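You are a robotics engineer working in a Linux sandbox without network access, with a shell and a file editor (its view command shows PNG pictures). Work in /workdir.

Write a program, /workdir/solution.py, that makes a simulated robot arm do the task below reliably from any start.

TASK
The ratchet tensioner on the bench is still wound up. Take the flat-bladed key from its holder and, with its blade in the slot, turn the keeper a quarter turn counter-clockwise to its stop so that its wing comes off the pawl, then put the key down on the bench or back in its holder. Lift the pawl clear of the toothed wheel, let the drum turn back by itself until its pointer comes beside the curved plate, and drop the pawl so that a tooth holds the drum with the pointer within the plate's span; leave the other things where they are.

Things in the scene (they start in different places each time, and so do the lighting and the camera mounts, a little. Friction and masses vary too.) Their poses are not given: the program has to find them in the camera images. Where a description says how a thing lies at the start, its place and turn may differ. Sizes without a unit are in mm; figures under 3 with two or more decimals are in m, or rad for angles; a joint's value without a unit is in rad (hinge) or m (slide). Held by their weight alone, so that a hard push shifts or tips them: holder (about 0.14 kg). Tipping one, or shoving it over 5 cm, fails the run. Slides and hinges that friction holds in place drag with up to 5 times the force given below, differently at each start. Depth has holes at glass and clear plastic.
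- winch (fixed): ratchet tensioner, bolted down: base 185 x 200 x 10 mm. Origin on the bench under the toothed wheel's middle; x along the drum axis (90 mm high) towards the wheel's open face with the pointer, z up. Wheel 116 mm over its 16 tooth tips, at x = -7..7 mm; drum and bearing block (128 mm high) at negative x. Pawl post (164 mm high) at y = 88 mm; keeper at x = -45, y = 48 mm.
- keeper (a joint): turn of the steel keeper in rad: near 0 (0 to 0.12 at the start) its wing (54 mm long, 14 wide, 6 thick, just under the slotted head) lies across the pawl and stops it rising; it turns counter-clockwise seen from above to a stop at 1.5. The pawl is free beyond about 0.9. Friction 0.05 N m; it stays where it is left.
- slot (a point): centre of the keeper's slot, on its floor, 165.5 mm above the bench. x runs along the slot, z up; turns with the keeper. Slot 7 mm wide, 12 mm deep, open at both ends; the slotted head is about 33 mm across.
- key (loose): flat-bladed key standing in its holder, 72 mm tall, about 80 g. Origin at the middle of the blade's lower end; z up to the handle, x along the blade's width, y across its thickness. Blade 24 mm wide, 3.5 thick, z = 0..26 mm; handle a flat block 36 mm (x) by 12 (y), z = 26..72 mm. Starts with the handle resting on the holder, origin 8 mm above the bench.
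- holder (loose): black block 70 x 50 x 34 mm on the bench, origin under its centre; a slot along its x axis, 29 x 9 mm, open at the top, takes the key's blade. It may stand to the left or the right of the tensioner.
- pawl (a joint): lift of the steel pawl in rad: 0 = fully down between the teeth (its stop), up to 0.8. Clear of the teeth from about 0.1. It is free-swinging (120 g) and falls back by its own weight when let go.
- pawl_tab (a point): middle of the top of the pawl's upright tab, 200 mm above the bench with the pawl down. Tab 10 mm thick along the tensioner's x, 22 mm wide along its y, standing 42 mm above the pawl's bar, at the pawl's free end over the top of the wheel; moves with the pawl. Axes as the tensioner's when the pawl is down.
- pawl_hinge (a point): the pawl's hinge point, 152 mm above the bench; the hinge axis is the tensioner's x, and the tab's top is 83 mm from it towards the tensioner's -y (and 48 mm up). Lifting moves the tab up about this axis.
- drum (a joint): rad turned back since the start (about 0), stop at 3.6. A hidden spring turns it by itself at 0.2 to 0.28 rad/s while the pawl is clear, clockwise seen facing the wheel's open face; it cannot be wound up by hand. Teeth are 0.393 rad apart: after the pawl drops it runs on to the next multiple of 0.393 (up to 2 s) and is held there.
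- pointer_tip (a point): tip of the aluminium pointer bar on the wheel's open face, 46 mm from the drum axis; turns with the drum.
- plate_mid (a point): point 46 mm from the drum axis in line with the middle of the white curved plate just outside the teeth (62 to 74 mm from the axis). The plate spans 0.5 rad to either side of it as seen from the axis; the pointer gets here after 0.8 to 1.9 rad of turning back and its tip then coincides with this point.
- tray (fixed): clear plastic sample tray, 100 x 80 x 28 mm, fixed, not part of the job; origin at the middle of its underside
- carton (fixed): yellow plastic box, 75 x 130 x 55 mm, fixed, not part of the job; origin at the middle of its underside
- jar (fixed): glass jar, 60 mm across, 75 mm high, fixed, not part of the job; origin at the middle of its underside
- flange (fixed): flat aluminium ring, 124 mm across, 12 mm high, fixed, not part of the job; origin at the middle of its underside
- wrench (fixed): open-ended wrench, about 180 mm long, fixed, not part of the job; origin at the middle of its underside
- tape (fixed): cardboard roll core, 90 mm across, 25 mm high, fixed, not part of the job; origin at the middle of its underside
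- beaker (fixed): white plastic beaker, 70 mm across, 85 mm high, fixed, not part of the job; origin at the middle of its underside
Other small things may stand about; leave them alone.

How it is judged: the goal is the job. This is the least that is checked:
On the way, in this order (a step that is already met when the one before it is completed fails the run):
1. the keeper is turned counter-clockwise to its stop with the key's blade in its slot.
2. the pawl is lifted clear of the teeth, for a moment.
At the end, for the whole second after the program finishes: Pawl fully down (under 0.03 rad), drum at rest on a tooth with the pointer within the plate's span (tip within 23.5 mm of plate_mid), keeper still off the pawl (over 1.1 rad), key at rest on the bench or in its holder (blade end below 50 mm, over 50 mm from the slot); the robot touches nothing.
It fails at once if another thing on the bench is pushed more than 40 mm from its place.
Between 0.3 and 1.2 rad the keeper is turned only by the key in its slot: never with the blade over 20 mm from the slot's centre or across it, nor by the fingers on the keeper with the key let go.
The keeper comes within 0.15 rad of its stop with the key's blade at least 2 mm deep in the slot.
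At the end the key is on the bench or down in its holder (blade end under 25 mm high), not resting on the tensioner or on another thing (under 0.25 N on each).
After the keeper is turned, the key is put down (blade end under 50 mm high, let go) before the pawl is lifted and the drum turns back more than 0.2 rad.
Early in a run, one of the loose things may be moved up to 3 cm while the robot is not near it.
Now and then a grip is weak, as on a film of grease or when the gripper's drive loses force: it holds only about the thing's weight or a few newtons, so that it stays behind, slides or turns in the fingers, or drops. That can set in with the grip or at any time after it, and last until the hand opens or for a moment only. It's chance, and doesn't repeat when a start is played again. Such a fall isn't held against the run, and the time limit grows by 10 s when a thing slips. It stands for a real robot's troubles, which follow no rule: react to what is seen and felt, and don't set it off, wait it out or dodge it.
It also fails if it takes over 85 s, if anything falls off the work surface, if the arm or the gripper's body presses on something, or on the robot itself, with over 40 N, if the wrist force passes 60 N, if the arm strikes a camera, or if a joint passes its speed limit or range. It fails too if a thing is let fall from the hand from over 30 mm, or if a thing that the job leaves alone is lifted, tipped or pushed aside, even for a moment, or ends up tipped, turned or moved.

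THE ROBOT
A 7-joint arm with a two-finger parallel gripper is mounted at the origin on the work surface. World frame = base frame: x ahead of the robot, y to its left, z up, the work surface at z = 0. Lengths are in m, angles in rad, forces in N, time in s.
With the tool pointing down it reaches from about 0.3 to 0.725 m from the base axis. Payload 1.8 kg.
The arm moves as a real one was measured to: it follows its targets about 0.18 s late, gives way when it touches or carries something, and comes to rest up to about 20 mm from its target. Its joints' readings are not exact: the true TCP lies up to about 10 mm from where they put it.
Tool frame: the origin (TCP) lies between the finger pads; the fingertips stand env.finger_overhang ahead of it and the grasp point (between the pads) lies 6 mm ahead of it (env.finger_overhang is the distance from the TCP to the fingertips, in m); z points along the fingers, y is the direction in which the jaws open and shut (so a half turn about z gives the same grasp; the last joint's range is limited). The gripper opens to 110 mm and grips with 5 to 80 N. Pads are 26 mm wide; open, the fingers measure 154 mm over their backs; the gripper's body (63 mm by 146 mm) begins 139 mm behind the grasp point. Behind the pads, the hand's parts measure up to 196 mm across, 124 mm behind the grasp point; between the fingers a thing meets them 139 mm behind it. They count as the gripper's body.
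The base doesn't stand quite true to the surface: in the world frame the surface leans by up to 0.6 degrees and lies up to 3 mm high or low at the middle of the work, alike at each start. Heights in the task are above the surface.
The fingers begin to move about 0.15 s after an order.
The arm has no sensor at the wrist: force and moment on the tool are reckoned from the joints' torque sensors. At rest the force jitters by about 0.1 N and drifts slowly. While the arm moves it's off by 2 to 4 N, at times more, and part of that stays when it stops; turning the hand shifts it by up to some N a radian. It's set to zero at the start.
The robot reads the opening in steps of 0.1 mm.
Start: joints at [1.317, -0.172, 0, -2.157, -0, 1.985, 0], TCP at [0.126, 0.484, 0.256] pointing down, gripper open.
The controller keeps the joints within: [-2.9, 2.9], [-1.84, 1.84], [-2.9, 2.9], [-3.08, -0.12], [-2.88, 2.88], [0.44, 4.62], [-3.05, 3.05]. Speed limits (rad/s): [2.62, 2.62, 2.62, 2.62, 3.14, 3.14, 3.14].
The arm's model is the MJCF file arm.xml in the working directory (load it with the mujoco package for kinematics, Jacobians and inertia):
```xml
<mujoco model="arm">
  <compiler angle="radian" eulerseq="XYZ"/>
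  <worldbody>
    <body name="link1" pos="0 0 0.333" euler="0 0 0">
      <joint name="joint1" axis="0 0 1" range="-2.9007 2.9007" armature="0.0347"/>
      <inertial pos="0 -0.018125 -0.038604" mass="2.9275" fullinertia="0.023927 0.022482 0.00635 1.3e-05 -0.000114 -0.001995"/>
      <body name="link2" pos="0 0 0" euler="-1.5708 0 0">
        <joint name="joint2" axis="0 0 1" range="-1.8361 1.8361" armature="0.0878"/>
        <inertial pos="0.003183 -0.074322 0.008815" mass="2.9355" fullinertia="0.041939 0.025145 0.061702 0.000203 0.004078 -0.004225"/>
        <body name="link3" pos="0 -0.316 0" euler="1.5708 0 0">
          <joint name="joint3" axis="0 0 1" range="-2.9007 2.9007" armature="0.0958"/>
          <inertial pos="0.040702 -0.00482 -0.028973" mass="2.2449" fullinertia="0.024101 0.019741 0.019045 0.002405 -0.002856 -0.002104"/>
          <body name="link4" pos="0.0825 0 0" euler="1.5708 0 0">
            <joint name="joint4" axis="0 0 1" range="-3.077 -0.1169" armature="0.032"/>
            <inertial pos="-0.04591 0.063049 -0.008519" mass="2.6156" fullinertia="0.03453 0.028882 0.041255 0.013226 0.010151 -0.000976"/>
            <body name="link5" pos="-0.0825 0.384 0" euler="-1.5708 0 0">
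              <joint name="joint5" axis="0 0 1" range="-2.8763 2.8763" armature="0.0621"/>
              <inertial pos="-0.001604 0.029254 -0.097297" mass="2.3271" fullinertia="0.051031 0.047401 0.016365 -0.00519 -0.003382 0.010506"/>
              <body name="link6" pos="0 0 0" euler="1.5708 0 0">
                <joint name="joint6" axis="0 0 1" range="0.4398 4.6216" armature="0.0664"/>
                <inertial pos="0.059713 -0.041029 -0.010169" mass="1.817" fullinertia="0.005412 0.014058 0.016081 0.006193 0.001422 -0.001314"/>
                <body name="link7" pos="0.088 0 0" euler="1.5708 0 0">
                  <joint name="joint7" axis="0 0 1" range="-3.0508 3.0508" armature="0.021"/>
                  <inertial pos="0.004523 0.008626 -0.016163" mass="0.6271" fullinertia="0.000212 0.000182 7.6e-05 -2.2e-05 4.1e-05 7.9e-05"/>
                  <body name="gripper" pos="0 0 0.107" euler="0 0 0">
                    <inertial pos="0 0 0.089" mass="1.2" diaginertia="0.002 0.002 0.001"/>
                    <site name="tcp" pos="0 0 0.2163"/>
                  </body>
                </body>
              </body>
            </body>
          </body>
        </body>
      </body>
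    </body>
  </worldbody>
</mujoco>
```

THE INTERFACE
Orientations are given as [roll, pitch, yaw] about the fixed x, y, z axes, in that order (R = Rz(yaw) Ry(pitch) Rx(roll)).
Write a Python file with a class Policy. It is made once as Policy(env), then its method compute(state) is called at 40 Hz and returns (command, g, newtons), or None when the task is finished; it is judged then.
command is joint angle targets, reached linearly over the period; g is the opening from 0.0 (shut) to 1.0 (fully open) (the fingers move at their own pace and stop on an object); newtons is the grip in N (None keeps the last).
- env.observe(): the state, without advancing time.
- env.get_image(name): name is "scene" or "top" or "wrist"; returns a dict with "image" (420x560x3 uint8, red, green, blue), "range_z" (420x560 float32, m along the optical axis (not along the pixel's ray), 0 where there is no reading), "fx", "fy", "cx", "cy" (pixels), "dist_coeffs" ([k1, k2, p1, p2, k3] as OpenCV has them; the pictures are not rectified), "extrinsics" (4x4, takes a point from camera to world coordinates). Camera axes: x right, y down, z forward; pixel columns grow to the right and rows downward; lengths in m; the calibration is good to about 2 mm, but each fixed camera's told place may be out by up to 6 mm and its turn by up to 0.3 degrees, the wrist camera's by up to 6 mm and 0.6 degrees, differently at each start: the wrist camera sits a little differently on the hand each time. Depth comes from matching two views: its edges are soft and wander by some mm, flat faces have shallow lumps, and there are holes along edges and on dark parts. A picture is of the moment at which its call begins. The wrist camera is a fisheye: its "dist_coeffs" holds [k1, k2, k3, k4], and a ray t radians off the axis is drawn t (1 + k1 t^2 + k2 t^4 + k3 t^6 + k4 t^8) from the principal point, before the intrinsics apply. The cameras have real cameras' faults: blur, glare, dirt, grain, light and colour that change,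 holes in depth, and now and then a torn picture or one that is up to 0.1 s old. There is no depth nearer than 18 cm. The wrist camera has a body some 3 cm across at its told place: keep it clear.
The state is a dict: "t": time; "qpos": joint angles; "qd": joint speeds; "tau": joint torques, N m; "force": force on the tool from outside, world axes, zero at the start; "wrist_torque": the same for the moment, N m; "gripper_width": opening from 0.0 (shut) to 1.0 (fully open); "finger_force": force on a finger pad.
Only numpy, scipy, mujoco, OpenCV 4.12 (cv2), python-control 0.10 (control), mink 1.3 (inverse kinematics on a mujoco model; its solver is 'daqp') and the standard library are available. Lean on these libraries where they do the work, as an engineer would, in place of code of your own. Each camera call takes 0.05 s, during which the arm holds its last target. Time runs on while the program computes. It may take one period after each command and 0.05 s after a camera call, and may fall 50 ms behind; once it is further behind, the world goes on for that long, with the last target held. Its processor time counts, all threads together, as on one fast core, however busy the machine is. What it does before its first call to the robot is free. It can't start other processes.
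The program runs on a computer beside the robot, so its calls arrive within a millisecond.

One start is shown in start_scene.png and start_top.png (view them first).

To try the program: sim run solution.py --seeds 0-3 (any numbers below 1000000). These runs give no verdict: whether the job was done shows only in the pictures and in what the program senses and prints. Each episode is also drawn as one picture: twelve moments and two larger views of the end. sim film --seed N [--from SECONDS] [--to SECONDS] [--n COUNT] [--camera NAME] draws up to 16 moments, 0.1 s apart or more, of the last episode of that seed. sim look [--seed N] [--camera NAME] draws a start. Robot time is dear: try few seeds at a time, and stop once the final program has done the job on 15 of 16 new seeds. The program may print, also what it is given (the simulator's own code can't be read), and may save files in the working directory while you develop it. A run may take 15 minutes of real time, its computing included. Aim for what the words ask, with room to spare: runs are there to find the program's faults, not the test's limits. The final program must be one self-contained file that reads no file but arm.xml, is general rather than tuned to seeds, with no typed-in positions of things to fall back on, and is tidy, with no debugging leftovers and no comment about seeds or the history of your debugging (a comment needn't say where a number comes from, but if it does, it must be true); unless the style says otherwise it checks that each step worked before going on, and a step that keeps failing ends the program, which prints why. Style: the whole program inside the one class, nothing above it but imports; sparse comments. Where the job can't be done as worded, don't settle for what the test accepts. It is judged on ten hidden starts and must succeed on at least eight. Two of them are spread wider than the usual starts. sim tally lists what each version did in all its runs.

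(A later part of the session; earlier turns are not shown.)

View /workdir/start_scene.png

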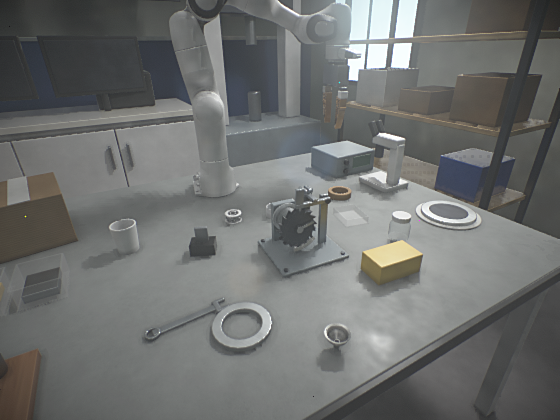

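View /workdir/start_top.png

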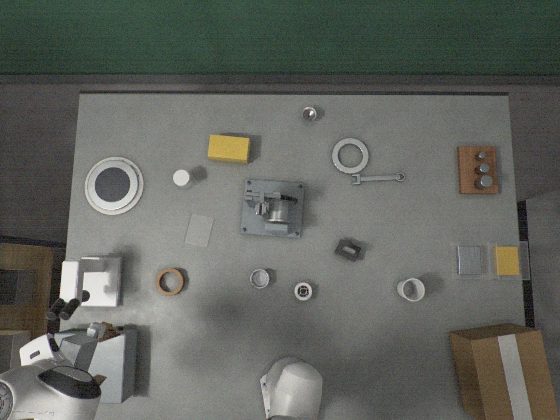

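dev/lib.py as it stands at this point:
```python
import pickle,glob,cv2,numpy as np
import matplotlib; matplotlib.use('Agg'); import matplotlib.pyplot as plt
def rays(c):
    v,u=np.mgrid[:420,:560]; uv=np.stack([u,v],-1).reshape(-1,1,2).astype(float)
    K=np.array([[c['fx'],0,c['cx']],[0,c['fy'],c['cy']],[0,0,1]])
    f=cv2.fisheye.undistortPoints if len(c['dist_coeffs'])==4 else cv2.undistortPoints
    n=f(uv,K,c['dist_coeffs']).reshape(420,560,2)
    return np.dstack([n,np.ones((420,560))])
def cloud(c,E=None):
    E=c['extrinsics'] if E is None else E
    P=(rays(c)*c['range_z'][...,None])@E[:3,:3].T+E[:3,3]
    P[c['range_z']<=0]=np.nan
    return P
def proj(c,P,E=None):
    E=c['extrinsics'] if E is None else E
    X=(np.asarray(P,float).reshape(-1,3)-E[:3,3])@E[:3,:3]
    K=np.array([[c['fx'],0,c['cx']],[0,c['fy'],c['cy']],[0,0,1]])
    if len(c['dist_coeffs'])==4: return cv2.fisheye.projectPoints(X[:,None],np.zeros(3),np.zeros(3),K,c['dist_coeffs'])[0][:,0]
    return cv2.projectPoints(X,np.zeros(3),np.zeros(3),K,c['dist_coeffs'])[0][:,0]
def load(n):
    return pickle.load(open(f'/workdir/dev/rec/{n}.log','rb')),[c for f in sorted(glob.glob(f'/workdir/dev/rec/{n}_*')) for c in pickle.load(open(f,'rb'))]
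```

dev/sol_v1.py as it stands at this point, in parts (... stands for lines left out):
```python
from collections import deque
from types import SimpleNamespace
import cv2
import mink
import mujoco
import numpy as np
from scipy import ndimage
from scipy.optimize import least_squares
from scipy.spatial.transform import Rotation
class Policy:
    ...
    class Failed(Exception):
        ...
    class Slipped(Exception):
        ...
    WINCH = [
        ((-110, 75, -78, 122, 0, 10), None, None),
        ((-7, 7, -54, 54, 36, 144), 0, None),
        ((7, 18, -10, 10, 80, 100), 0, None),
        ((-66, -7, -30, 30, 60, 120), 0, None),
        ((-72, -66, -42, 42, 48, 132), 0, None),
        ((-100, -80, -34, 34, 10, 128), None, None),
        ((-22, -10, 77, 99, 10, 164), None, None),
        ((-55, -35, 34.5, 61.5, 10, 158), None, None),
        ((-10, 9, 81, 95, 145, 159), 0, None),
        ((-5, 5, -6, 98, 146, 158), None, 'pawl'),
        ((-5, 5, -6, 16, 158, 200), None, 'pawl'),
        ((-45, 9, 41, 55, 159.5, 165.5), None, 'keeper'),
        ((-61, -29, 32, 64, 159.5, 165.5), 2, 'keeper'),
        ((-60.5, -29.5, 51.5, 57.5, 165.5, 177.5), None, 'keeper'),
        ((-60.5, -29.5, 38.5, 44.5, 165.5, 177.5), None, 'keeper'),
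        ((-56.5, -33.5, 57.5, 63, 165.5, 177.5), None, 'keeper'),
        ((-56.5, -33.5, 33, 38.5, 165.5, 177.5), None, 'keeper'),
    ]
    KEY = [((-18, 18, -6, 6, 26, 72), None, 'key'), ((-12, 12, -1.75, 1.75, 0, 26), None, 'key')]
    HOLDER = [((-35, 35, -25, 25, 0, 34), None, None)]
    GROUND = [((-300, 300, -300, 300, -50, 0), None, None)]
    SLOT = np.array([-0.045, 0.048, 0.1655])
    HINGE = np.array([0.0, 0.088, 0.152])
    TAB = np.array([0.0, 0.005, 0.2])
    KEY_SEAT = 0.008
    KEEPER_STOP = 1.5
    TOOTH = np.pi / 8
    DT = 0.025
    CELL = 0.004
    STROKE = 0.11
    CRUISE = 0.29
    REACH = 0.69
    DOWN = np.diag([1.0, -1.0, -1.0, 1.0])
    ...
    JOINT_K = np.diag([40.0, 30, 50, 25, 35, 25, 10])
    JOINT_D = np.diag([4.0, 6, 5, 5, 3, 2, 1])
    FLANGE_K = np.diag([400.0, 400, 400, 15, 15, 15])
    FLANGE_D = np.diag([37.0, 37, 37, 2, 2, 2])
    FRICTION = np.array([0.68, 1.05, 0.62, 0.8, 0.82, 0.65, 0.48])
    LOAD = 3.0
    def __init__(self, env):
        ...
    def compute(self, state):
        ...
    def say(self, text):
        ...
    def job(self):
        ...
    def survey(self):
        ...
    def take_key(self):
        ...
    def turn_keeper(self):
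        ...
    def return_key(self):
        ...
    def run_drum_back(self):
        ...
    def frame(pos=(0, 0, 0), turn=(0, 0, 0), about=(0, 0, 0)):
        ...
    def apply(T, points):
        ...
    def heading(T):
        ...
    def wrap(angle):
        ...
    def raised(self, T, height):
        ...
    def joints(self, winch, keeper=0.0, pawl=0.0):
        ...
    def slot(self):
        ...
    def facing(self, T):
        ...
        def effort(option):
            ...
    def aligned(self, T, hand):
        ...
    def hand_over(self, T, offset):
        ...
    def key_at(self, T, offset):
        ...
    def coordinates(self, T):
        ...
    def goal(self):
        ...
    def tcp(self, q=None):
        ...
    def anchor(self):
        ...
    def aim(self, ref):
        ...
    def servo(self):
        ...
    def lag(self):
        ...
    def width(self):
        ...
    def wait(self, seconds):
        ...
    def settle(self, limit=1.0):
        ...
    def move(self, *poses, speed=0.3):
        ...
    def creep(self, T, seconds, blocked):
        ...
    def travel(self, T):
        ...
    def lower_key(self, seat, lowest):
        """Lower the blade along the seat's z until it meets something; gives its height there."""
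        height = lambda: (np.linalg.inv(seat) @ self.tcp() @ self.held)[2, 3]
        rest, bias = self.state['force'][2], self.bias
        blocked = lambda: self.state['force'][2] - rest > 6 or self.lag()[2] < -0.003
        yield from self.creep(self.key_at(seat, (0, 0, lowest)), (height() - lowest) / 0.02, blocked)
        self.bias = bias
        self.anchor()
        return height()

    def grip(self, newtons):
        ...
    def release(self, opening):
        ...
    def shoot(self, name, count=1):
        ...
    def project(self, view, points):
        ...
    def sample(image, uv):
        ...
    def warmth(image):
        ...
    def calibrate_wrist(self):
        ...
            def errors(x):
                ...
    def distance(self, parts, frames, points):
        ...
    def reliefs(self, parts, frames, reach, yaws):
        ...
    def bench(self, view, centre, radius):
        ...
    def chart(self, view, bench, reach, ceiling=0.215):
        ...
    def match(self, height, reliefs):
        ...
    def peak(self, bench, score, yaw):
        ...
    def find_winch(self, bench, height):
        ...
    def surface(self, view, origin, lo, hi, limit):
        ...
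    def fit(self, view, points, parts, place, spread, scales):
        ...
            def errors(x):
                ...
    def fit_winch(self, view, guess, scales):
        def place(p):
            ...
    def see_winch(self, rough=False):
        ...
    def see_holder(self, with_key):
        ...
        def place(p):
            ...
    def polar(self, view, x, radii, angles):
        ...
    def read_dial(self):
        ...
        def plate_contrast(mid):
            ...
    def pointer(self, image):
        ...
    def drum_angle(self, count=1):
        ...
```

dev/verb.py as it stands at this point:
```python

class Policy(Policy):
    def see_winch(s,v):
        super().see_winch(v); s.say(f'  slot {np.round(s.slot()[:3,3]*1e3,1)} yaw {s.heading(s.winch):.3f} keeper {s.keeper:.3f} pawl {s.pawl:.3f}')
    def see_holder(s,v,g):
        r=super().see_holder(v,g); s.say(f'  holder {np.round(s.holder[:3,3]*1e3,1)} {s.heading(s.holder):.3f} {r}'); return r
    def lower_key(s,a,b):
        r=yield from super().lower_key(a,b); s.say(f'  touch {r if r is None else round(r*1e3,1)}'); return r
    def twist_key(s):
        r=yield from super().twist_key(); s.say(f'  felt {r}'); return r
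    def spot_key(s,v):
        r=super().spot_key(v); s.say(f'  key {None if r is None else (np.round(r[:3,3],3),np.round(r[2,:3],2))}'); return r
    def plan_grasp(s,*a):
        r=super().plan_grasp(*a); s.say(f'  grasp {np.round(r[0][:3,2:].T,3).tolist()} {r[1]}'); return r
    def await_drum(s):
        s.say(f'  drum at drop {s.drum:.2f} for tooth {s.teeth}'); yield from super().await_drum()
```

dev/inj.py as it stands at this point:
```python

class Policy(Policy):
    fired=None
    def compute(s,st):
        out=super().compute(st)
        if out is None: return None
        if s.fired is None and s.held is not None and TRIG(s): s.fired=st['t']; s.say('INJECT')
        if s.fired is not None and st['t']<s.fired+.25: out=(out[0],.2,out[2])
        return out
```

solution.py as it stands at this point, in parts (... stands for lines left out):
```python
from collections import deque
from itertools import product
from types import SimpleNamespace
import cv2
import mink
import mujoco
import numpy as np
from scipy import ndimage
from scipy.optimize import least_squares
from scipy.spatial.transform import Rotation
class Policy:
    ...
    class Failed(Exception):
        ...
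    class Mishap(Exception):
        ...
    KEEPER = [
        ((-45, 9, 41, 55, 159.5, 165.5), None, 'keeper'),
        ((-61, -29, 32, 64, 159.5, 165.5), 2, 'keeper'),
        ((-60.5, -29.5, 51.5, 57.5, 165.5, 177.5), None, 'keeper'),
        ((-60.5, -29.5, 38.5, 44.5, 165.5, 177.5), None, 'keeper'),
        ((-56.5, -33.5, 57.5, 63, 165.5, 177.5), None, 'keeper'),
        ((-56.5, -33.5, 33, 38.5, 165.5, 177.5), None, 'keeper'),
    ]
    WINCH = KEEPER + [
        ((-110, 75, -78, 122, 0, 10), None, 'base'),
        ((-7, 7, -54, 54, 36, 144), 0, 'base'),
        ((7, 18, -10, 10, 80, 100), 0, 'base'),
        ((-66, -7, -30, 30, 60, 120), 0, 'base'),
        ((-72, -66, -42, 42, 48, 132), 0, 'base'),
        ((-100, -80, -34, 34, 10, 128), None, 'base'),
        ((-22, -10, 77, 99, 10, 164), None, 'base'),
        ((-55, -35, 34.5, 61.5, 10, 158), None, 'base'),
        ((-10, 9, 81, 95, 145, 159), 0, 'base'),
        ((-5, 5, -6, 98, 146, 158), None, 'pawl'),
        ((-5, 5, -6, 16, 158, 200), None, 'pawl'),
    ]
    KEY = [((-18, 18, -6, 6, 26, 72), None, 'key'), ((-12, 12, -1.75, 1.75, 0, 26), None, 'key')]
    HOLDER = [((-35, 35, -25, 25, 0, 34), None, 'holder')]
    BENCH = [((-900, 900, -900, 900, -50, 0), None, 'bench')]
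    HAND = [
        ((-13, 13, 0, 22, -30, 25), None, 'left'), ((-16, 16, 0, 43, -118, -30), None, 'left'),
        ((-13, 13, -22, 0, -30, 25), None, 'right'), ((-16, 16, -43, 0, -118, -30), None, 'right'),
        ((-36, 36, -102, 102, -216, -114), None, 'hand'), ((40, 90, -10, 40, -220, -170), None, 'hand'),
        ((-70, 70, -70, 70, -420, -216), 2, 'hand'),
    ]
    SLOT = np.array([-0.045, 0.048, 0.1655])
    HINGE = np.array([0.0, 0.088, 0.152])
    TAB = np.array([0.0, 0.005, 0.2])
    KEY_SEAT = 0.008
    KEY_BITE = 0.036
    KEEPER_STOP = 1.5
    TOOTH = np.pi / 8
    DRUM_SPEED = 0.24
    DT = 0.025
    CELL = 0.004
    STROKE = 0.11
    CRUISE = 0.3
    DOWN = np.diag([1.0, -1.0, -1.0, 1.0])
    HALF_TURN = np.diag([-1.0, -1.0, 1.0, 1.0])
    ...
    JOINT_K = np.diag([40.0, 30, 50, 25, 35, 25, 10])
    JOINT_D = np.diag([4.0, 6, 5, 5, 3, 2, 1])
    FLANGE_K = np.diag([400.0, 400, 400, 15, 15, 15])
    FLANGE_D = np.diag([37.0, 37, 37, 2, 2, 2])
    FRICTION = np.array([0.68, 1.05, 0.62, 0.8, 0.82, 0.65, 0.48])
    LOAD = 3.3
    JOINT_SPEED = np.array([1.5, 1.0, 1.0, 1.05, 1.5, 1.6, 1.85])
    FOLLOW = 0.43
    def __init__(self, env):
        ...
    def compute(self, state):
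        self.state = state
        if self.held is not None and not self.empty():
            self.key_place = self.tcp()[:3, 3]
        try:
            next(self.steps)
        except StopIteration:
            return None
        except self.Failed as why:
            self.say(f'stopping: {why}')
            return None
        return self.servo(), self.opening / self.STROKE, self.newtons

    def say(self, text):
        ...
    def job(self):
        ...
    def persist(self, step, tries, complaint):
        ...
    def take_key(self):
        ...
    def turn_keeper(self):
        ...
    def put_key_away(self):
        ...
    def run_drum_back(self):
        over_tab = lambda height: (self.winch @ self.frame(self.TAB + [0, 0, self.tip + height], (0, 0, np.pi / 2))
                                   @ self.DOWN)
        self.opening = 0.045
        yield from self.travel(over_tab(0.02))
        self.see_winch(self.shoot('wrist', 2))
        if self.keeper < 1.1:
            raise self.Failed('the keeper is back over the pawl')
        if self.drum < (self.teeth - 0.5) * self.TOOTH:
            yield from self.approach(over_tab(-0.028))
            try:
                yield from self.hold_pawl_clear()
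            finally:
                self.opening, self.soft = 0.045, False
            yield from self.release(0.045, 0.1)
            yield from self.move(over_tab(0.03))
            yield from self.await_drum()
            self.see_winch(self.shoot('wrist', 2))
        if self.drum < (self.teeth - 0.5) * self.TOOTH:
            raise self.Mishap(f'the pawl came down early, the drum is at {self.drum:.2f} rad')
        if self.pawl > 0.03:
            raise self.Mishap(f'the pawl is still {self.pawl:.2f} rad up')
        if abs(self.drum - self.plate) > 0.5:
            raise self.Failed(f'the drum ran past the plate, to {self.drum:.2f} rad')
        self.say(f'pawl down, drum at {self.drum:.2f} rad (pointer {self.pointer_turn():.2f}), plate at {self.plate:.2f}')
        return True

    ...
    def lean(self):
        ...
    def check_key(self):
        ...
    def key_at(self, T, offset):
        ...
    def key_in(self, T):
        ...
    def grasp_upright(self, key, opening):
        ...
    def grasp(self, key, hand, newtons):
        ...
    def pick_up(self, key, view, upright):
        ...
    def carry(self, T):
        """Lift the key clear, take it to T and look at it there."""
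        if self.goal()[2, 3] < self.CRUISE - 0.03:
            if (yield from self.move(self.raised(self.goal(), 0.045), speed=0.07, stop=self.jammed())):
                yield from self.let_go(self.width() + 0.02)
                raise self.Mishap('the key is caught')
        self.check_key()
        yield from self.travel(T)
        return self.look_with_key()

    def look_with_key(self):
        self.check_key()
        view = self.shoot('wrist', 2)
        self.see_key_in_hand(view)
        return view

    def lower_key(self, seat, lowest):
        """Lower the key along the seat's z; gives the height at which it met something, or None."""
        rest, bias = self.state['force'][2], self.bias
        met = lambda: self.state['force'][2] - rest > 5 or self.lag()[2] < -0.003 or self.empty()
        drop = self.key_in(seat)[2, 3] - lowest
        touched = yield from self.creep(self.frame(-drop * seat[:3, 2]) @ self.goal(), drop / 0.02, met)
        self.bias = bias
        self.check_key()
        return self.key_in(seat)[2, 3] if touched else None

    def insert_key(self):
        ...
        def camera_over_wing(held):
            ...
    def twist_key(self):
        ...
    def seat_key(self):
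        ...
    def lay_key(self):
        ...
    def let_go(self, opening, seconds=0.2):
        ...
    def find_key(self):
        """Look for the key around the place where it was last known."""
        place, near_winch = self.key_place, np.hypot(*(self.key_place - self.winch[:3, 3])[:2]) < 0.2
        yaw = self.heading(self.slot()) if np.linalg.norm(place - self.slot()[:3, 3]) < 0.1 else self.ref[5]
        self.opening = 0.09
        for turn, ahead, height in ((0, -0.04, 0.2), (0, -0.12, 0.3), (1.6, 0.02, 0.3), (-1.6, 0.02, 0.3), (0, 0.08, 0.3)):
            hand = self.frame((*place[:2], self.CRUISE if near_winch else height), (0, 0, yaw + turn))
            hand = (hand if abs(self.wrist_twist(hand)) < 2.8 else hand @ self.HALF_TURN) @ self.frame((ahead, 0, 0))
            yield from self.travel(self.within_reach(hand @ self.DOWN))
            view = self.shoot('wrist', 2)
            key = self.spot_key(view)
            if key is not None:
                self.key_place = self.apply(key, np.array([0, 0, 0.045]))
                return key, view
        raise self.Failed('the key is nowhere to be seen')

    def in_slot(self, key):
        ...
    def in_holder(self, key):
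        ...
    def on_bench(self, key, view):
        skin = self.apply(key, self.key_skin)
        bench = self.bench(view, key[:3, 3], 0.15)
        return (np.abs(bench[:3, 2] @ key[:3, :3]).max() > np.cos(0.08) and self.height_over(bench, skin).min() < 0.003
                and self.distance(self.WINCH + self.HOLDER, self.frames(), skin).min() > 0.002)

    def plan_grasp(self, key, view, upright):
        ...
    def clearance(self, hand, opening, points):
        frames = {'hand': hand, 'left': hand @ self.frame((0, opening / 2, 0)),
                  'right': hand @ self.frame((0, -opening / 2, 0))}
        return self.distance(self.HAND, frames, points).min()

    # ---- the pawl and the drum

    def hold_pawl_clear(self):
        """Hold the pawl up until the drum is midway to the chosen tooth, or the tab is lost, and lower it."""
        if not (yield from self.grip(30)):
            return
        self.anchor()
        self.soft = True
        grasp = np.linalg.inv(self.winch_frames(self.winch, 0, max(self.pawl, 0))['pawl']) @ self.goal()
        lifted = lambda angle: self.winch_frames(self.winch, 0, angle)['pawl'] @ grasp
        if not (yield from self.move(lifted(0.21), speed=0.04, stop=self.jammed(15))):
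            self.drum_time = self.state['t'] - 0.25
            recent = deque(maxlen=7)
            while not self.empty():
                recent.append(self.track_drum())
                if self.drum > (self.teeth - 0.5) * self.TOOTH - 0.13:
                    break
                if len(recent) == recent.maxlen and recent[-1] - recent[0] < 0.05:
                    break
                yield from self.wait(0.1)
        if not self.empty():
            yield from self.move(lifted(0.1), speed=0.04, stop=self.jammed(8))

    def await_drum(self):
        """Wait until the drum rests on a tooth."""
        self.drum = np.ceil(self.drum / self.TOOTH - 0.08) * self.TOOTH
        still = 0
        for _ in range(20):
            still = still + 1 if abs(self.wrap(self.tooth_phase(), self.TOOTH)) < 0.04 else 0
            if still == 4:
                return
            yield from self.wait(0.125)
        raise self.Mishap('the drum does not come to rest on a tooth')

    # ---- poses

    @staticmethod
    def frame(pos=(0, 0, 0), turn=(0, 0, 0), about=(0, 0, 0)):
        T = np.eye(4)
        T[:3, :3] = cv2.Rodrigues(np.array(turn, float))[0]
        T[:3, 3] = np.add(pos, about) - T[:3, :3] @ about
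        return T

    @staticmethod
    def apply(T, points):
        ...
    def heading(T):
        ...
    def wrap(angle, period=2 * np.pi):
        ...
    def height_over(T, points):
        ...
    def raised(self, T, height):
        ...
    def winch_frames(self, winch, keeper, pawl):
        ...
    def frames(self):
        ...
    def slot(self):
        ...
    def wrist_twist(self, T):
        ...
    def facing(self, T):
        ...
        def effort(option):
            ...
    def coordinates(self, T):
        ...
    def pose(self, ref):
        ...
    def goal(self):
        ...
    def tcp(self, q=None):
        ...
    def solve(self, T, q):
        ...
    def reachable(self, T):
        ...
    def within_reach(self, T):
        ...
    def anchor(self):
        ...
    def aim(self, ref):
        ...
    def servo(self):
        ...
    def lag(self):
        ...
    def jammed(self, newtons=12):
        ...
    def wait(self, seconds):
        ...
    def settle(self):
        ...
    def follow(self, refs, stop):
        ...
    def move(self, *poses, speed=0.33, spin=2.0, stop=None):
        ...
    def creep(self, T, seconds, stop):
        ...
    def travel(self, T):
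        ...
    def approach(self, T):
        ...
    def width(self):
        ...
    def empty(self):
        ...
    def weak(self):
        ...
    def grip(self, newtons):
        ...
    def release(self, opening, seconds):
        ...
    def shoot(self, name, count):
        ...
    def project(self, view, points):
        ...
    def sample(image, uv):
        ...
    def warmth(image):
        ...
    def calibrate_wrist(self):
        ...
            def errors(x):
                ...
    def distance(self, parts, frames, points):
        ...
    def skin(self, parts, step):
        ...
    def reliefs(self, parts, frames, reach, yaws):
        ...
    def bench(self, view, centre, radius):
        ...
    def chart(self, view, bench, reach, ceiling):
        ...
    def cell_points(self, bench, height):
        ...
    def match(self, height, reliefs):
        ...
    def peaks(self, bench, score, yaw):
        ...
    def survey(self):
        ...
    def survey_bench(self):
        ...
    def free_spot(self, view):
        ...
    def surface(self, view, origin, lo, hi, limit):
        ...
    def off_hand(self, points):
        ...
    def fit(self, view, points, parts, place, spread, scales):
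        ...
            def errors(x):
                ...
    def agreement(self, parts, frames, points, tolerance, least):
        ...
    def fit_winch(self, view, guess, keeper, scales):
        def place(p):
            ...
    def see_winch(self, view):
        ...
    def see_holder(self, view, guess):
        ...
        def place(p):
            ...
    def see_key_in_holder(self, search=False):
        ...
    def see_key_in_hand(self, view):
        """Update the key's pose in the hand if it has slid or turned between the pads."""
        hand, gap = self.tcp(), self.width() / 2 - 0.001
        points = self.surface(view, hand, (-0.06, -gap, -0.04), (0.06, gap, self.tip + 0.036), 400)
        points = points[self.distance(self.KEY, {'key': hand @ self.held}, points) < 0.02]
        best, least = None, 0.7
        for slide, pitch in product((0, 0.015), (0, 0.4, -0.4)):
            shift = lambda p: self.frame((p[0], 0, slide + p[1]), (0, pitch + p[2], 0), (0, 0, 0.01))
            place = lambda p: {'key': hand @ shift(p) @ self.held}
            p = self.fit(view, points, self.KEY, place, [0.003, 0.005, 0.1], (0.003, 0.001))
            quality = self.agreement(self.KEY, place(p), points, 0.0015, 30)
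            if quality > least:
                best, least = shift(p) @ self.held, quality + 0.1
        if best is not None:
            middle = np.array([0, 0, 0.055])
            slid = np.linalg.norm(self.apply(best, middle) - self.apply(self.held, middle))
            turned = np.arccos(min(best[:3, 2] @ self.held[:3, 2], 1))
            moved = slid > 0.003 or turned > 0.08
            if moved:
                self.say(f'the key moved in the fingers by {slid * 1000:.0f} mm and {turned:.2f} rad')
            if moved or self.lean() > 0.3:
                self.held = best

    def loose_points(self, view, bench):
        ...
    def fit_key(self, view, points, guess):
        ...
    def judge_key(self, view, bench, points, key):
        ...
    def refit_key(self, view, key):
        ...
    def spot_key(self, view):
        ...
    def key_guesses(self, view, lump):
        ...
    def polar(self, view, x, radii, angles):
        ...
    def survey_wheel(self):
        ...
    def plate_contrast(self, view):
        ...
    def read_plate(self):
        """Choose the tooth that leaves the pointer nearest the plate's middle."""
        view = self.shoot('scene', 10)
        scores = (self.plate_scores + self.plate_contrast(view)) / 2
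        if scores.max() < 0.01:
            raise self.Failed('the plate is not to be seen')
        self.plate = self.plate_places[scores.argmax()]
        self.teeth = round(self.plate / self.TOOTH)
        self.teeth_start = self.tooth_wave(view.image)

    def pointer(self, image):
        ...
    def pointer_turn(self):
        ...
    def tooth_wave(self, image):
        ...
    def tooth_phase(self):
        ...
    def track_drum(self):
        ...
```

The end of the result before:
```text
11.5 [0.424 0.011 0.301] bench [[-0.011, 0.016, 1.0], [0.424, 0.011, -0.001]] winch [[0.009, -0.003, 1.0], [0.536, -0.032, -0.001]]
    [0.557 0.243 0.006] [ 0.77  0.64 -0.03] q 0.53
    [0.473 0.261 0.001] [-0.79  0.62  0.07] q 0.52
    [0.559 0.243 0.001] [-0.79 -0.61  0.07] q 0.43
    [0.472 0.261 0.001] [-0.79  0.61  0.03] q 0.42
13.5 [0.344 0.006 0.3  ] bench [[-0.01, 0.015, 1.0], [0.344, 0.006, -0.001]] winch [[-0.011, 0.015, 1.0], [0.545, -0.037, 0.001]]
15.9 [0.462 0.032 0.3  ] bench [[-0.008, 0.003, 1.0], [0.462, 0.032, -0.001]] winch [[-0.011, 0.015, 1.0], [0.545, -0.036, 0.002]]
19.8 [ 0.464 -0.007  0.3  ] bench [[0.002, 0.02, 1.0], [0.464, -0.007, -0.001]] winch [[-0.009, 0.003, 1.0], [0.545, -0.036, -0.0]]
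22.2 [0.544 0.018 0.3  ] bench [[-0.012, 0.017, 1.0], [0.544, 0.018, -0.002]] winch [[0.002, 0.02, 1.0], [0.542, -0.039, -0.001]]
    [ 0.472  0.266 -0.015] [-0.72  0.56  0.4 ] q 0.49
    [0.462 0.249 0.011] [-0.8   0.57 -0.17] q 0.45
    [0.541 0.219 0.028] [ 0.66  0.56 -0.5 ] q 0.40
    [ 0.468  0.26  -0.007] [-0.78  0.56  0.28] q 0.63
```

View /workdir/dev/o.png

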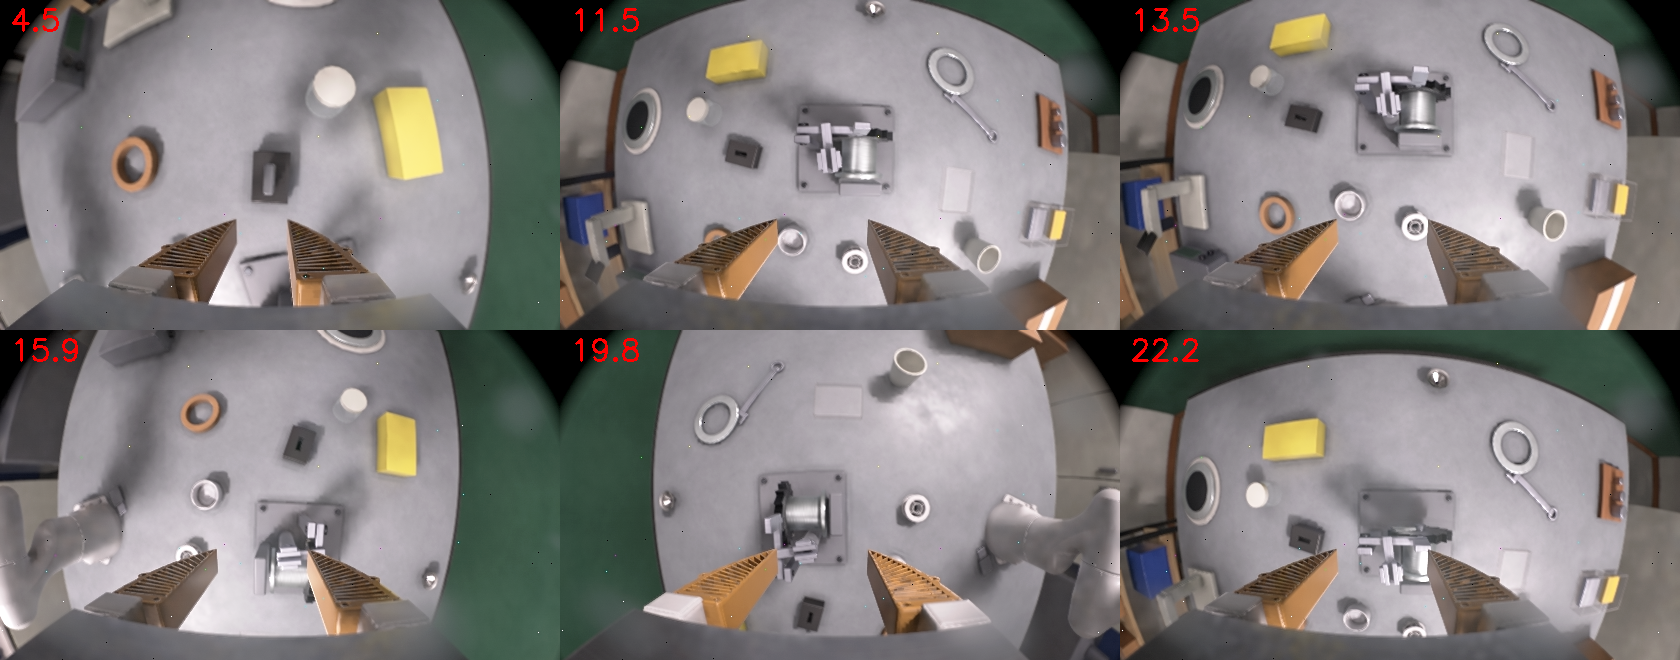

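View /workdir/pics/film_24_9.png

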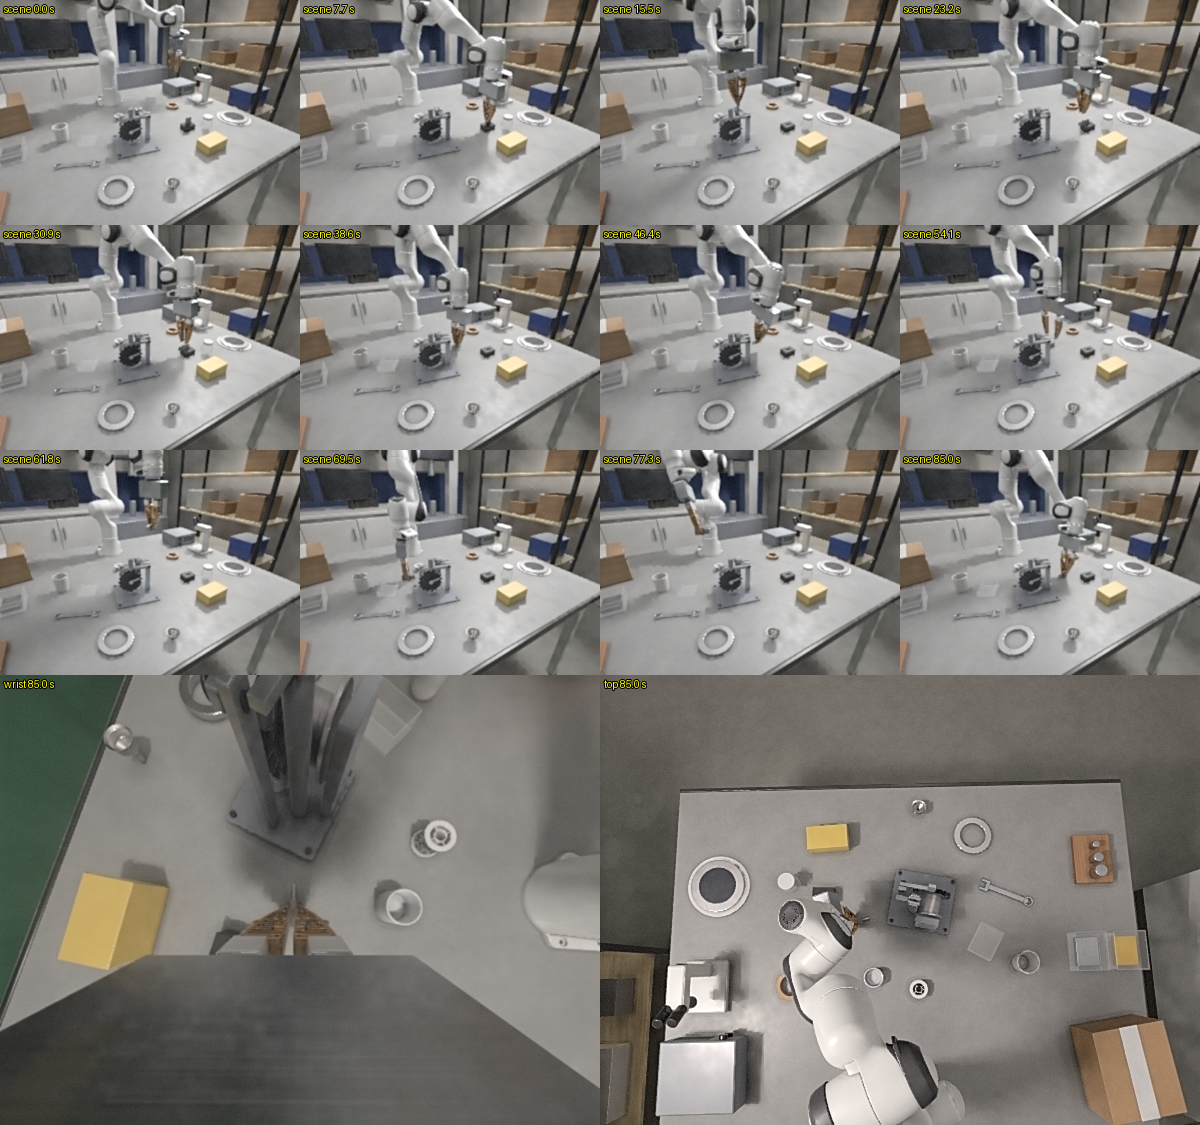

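```bash
cd /workdir; sim film --seed 8 --from 9.8 --to 10.9 --n 12 --camera top; python - <<'E'
import sys;sys.path.insert(0,'dev')
from lib import *
log,P=load(2203816);W=[c for c in P if c['name']=='wrist'][3:][1::2][1:]
ims=[cv2.resize(c['image'][y-75:y+75,x-75:x+75,::-1],None,fx=4,fy=4,interpolation=cv2.INTER_CUBIC) for c,(x,y) in zip(W,((280,150),(280,110),(295,210),(245,190),(285,210)))]
ims.append(ims[0]*0);cv2.imwrite('dev/o.png',np.vstack([np.hstack(ims[:3]),np.hstack(ims[3:])]))
E
```

View /workdir/dev/o.png

View /workdir/pics/film_23_8.png

```text
picture: /workdir/pics/part_2_8.png
```

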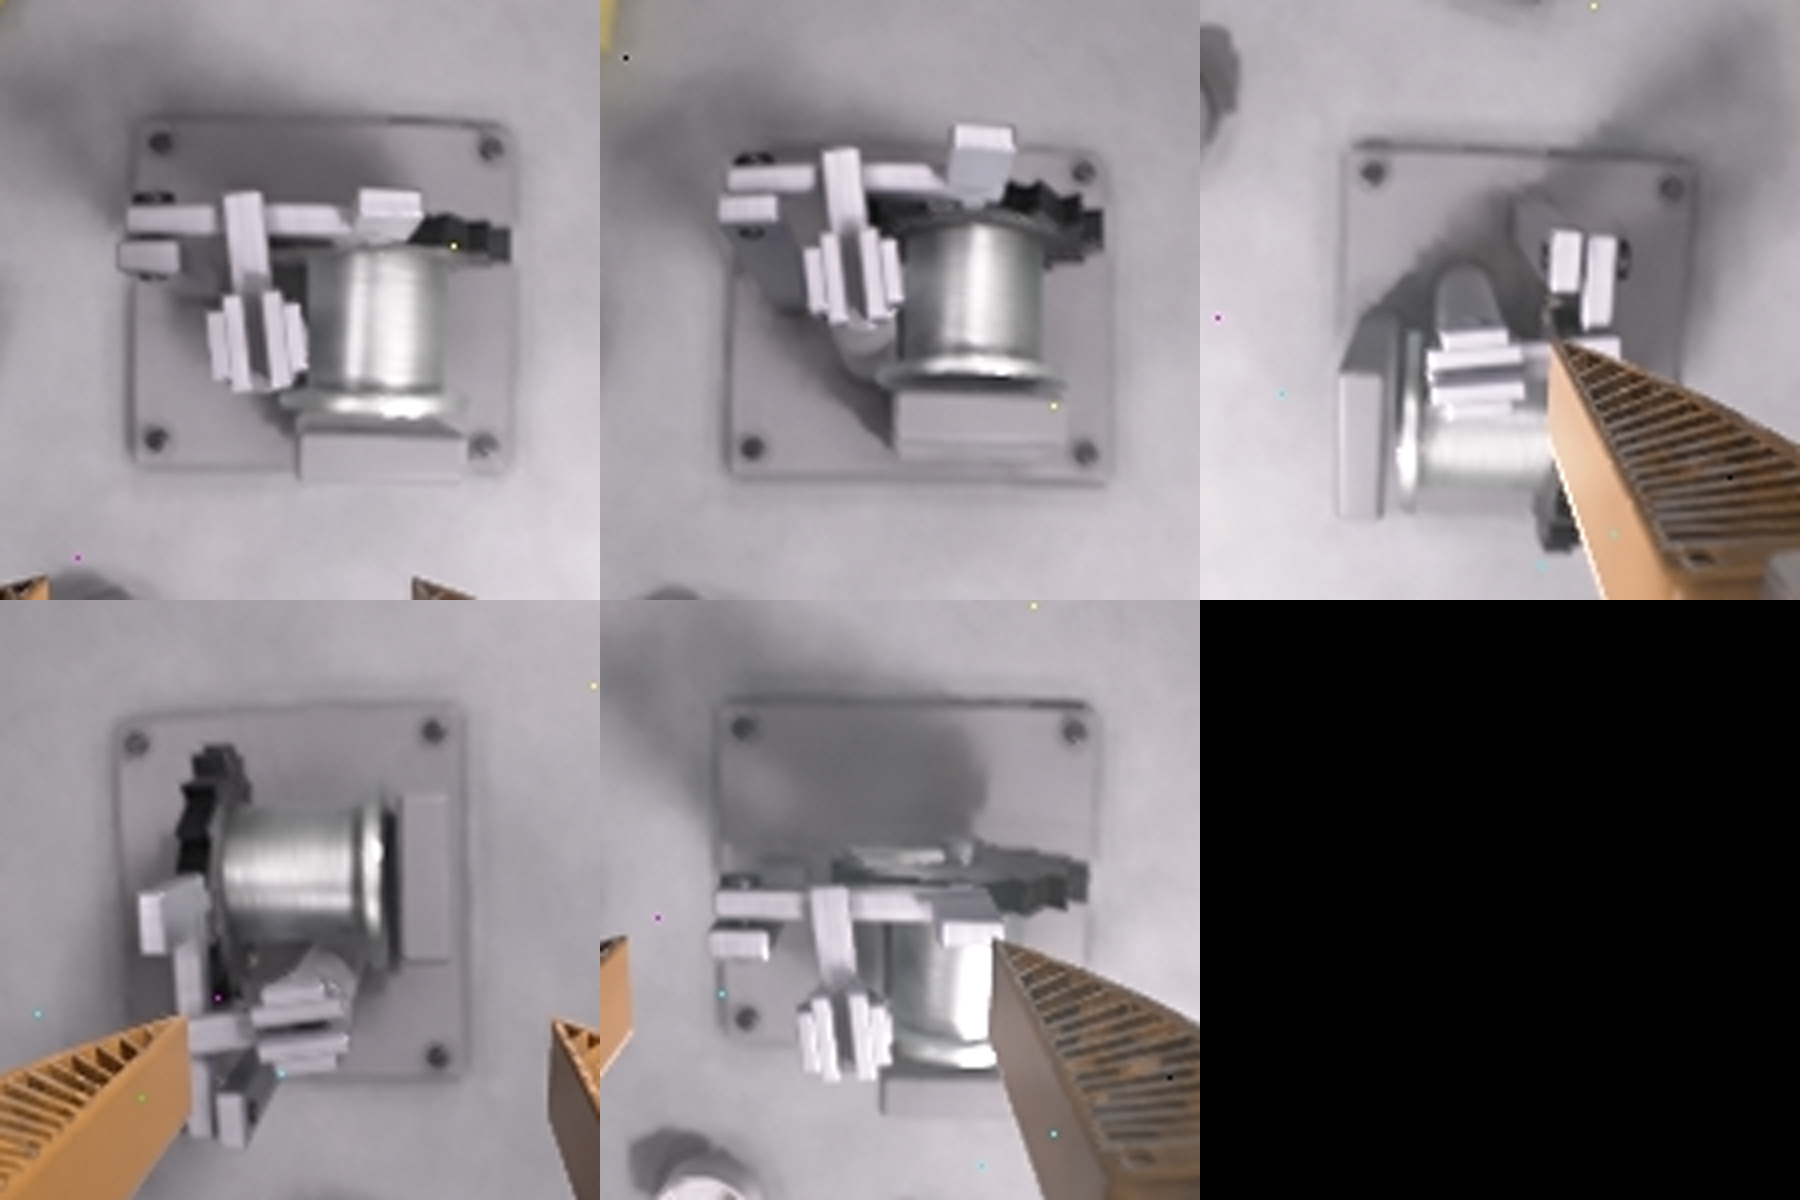

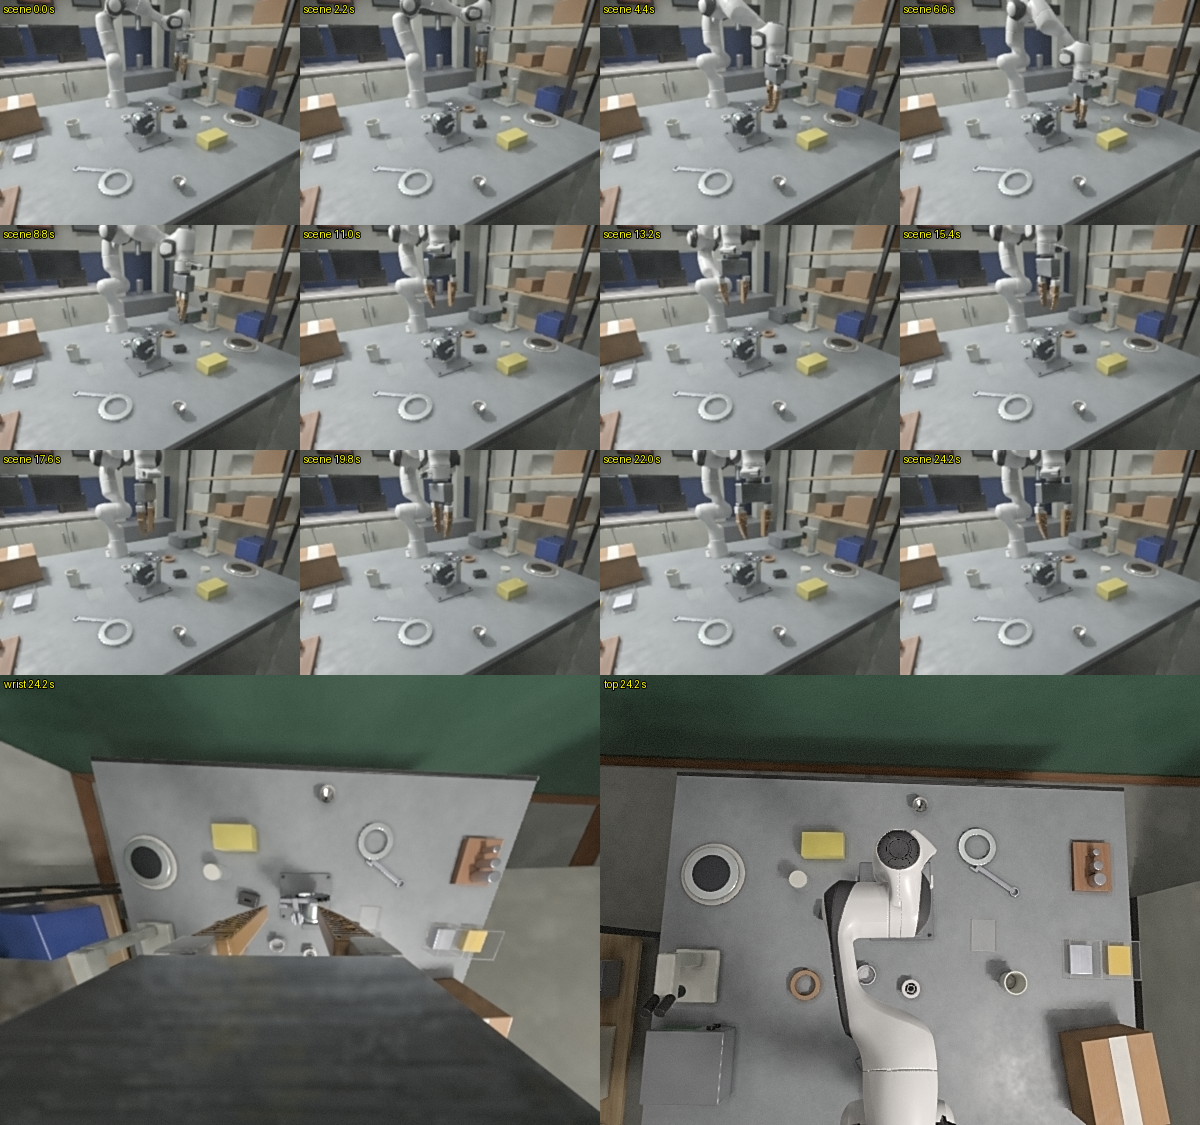

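```bash
cd /workdir; python - <<'E'
s=open('solution.py').read()
def rep(a,b):
    global s
    assert s.count(a)==1,(s.count(a),a)
    s=s.replace(a,b)
def between(a,b,new):
    global s
    i=s.index(a);j=s.index(b,i);s=s[:i]+new+s[j:]
rep("((-55, -35, 34.5, 61.5, 10, 158), None, 'base')","((-59, -31, 34, 62, 10, 158), 2, 'base')")
rep("except self.Failed as why:","except (self.Failed, self.Mishap) as why:")
between("        if self.drum < (self.teeth - 0.5) * self.TOOTH:\n            yield from self.approach","        if self.pawl > 0.03",'''        if self.drum < self.drop_angle:
            yield from self.approach(over_tab(-0.028))
            yield from self.hold_pawl_clear()
            yield from self.release(0.045, 0.1)
            self.soft = False
            yield from self.await_drum()
            yield from self.move(over_tab(0.03))
            yield from self.settle()
            self.see_winch(self.shoot('wrist', 2))
        pointer = self.pointer_turn()
        if 0.3 < abs(pointer - self.drum) < 0.5:
            self.drum += np.sign(pointer - self.drum) * self.TOOTH
        if self.drum < self.drop_angle:
            raise self.Mishap(f'the pawl came down early, the drum is at {self.drum:.2f} rad')
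''')
rep("(pointer {self.pointer_turn():.2f}), plate at {self.plate:.2f}","(pointer {pointer:.2f}), plate at {self.plate:.2f} rad")
between("    def hold_pawl_clear","    # ---- poses",'''    def hold_pawl_clear(self):
        """Hold the pawl up until the drum is midway to the chosen tooth, or the tab is lost, and lower it."""
        firm = yield from self.grip(30)
        self.drum_time = self.state['t']
        if not firm:
            return
        self.anchor()
        self.soft = True
        grasp = np.linalg.inv(self.frames()['pawl']) @ self.goal()
        lifted = lambda angle: self.winch_frames(self.winch, 0, angle)['pawl'] @ grasp
        if (yield from self.move(lifted(0.21), speed=0.04, stop=self.jammed(15))):
            return
        self.drum_time = self.state['t'] - 0.25
        if not (yield from self.watch_drum(lambda: self.empty() or self.drum > self.drop_angle - 0.11)):
            return
        if not self.empty():
            yield from self.move(lifted(0.1), speed=0.04, stop=self.jammed(8))
            self.track_drum()

    def watch_drum(self, enough):
        """Track the drum until enough() holds (True) or the drum stands still (False)."""
        recent = deque(maxlen=6)
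        while True:
            recent.append(self.track_drum())
            if enough():
                return True
            if len(recent) == recent.maxlen and abs(recent[-1] - recent[0]) < 0.04:
                return False
            yield from self.wait(0.075)

    def await_drum(self):
        deadline = self.state['t'] + 4
        still_turning = yield from self.watch_drum(lambda: self.state['t'] > deadline)
        if still_turning or abs(self.wrap(self.drum, self.TOOTH)) > 0.08:
            raise self.Failed('the drum does not come to rest on a tooth')

''')
rep("        self.teeth = round(self.plate / self.TOOTH)\n","        self.drop_angle = (round(self.plate / self.TOOTH) - 0.5) * self.TOOTH\n")
rep('''        return (np.abs(bench[:3, 2] @ key[:3, :3]).max() > np.cos(0.08) and self.height_over(bench, skin).min() < 0.003
''','''        edge_up, face_up, end_up = np.abs(bench[:3, 2] @ key[:3, :3])
        lying = face_up > np.cos(0.08) or edge_up > np.cos(0.3) and end_up < 0.08
        return (lying and self.height_over(bench, skin).min() < 0.003
''')
between("        for turn, ahead, height in","            view = self.shoot('wrist', 2)\n            key = self.spot_key",'''        bearing = np.arctan2(place[1], place[0])
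        for turn, ahead in ((0, -0.04), (np.pi, 0), (np.pi / 2, 0.12), (0, 0.15), (-np.pi / 2, 0.12), (np.pi, 0.15)):
            twist = np.clip(self.wrap(yaw + turn - bearing), -2.5, 2.5)
            height = self.CRUISE if near_winch or ahead >= 0 else 0.2
            hand = self.frame((*place[:2], height), (0, 0, bearing + twist)) @ self.frame((ahead, 0, 0))
            yield from self.travel(self.within_reach(hand @ self.DOWN))
''')
rep('''        if self.goal()[2, 3] < self.CRUISE - 0.03:
            if (yield from self.move(self.raised(self.goal(), 0.045), speed=0.07, stop=self.jammed())):
''','''        start = self.goal()
        if start[2, 3] < self.CRUISE - 0.03:
            if (yield from self.move(self.raised(start, 0.045), speed=0.07, stop=self.jammed(15))):
                yield from self.move(start, speed=0.05, stop=self.jammed(25))
''')
rep("self.state['force'][2] - rest > 5 or","self.state['force'][2] - rest > 6 or")
rep("product((0, 0.015), (0, 0.4, -0.4))","((0, 0), (0.012, 0), (0.025, 0), (0, 0.4), (0, -0.4), (0.015, 0.4), (0.015, -0.4))")
open('solution.py','w').write(s)
E
sed -i 's/for tooth {s.teeth}/for {s.drop_angle:.2f}/' dev/verb.py; sed -i 's/ and s.held is not None and TRIG/ and TRIG/' dev/inj.py; sed -i "s/st\['t'\]>94/st['t']>84.7/" dev/mk.py
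. dev/inj.sh; inj "s.drum>.5"; sim run dev/run.py --seeds 10; inj "s.held is not None and s.keeper>1.4 and s.tcp()[2,3]>.232"; sim run dev/run.py --seeds 11
```

```text
seed 10: ran (52.78 s, 1.32 s of it while the program computed)
  peaks (forces smoothed over 0.04 s; joint_speed as a share of its limit): {'wrist_N': 5.43, 'joint_speed': 0.67}
  printed:
      6.0 s    holder [ 447.6 -307.    -1.5] 1.534 True
     13.2 s  the key moved in the fingers by 3 mm and 0.02 rad
     13.2 s    slot [639.8 -86.6 164.8] yaw -0.555 keeper 0.037 pawl -0.006
     14.6 s    slot [639.2 -85.4 164.6] yaw -0.550 keeper 0.024 pawl -0.002
     16.9 s    touch -0.8
     20.6 s    felt True
     22.1 s    slot [638.4 -87.4 164.2] yaw -0.568 keeper 1.535 pawl -0.004
     22.1 s  keeper at 1.54 rad
     25.0 s    holder [ 445.6 -304.9   -1.4] 1.507 True
     28.1 s    touch 8.1
     30.0 s    holder [ 445.  -304.6   -1.3] 1.498 True
     30.0 s  key back in its holder
     33.5 s    slot [637.2 -87.5 163.4] yaw -0.548 keeper 1.475 pawl -0.001
     38.2 s  INJECT
     40.2 s    drum at drop 0.79 for 1.37
     42.4 s    slot [637.3 -87.6 163.3] yaw -0.550 keeper 1.487 pawl 0.001
     42.4 s  the pawl came down early, the drum is at 0.79 rad
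     43.3 s    slot [637.4 -87.5 163.3] yaw -0.552 keeper 1.479 pawl 0.000
     48.8 s    drum at drop 1.36 for 1.37
     51.1 s    slot [637.2 -87.5 163.3] yaw -0.552 keeper 1.492 pawl -0.000
     51.1 s  pawl down, drum at 1.57 rad (pointer 1.45), plate at 1.52 rad
     51.1 s  done
    rec 2209632
seed 10 drawn, picture: /workdir/pics/film_25_10.png
1 run
seed 11: ran (45.79 s, 1.67 s of it while the program computed)
  peaks (forces smoothed over 0.04 s; joint_speed as a share of its limit): {'wrist_N': 6.48, 'joint_speed': 0.52}
  printed:
      4.7 s    holder [335.4 387.1   2.4] 1.538 True
     10.1 s    slot [460.4 158.7 166. ] yaw -0.037 keeper 0.044 pawl -0.001
     11.9 s    slot [459.9 158.9 165.8] yaw -0.034 keeper 0.032 pawl 0.002
     14.2 s    touch 0.3
     17.8 s    felt True
     18.1 s  INJECT
     19.5 s    slot [460.9 157.2 165.2] yaw -0.045 keeper 1.562 pawl -0.002
     19.5 s  keeper at 1.56 rad
     19.5 s  the key slipped from the fingers
     20.4 s    slot [460.2 156.3 164.9] yaw -0.038 keeper 1.558 pawl -0.001
     20.4 s    holder [335.4 379.5  -3.3] 1.509 True
     20.4 s    key (array([0.458, 0.161, 0.165]), array([0.01, 0.3 , 0.95]))
     26.9 s  the key moved in the fingers by 4 mm and 0.00 rad
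     26.9 s    holder [337.  386.8   2.1] 1.520 True
     30.5 s    touch 7.9
     33.1 s    holder [337.2 387.    2.1] 1.521 True
     33.1 s  key back in its holder
     36.5 s    slot [459.5 156.2 164.3] yaw -0.038 keeper 1.547 pawl 0.002
     42.1 s    drum at drop 0.60 for 0.59
     44.1 s    slot [459.5 155.9 164.2] yaw -0.042 keeper 1.543 pawl 0.002
     44.1 s  pawl down, drum at 0.78 rad (pointer 0.71), plate at 0.90 rad
     44.1 s  done
    rec 2210620
seed 11 drawn, picture: /workdir/pics/film_26_11.png
1 run
```

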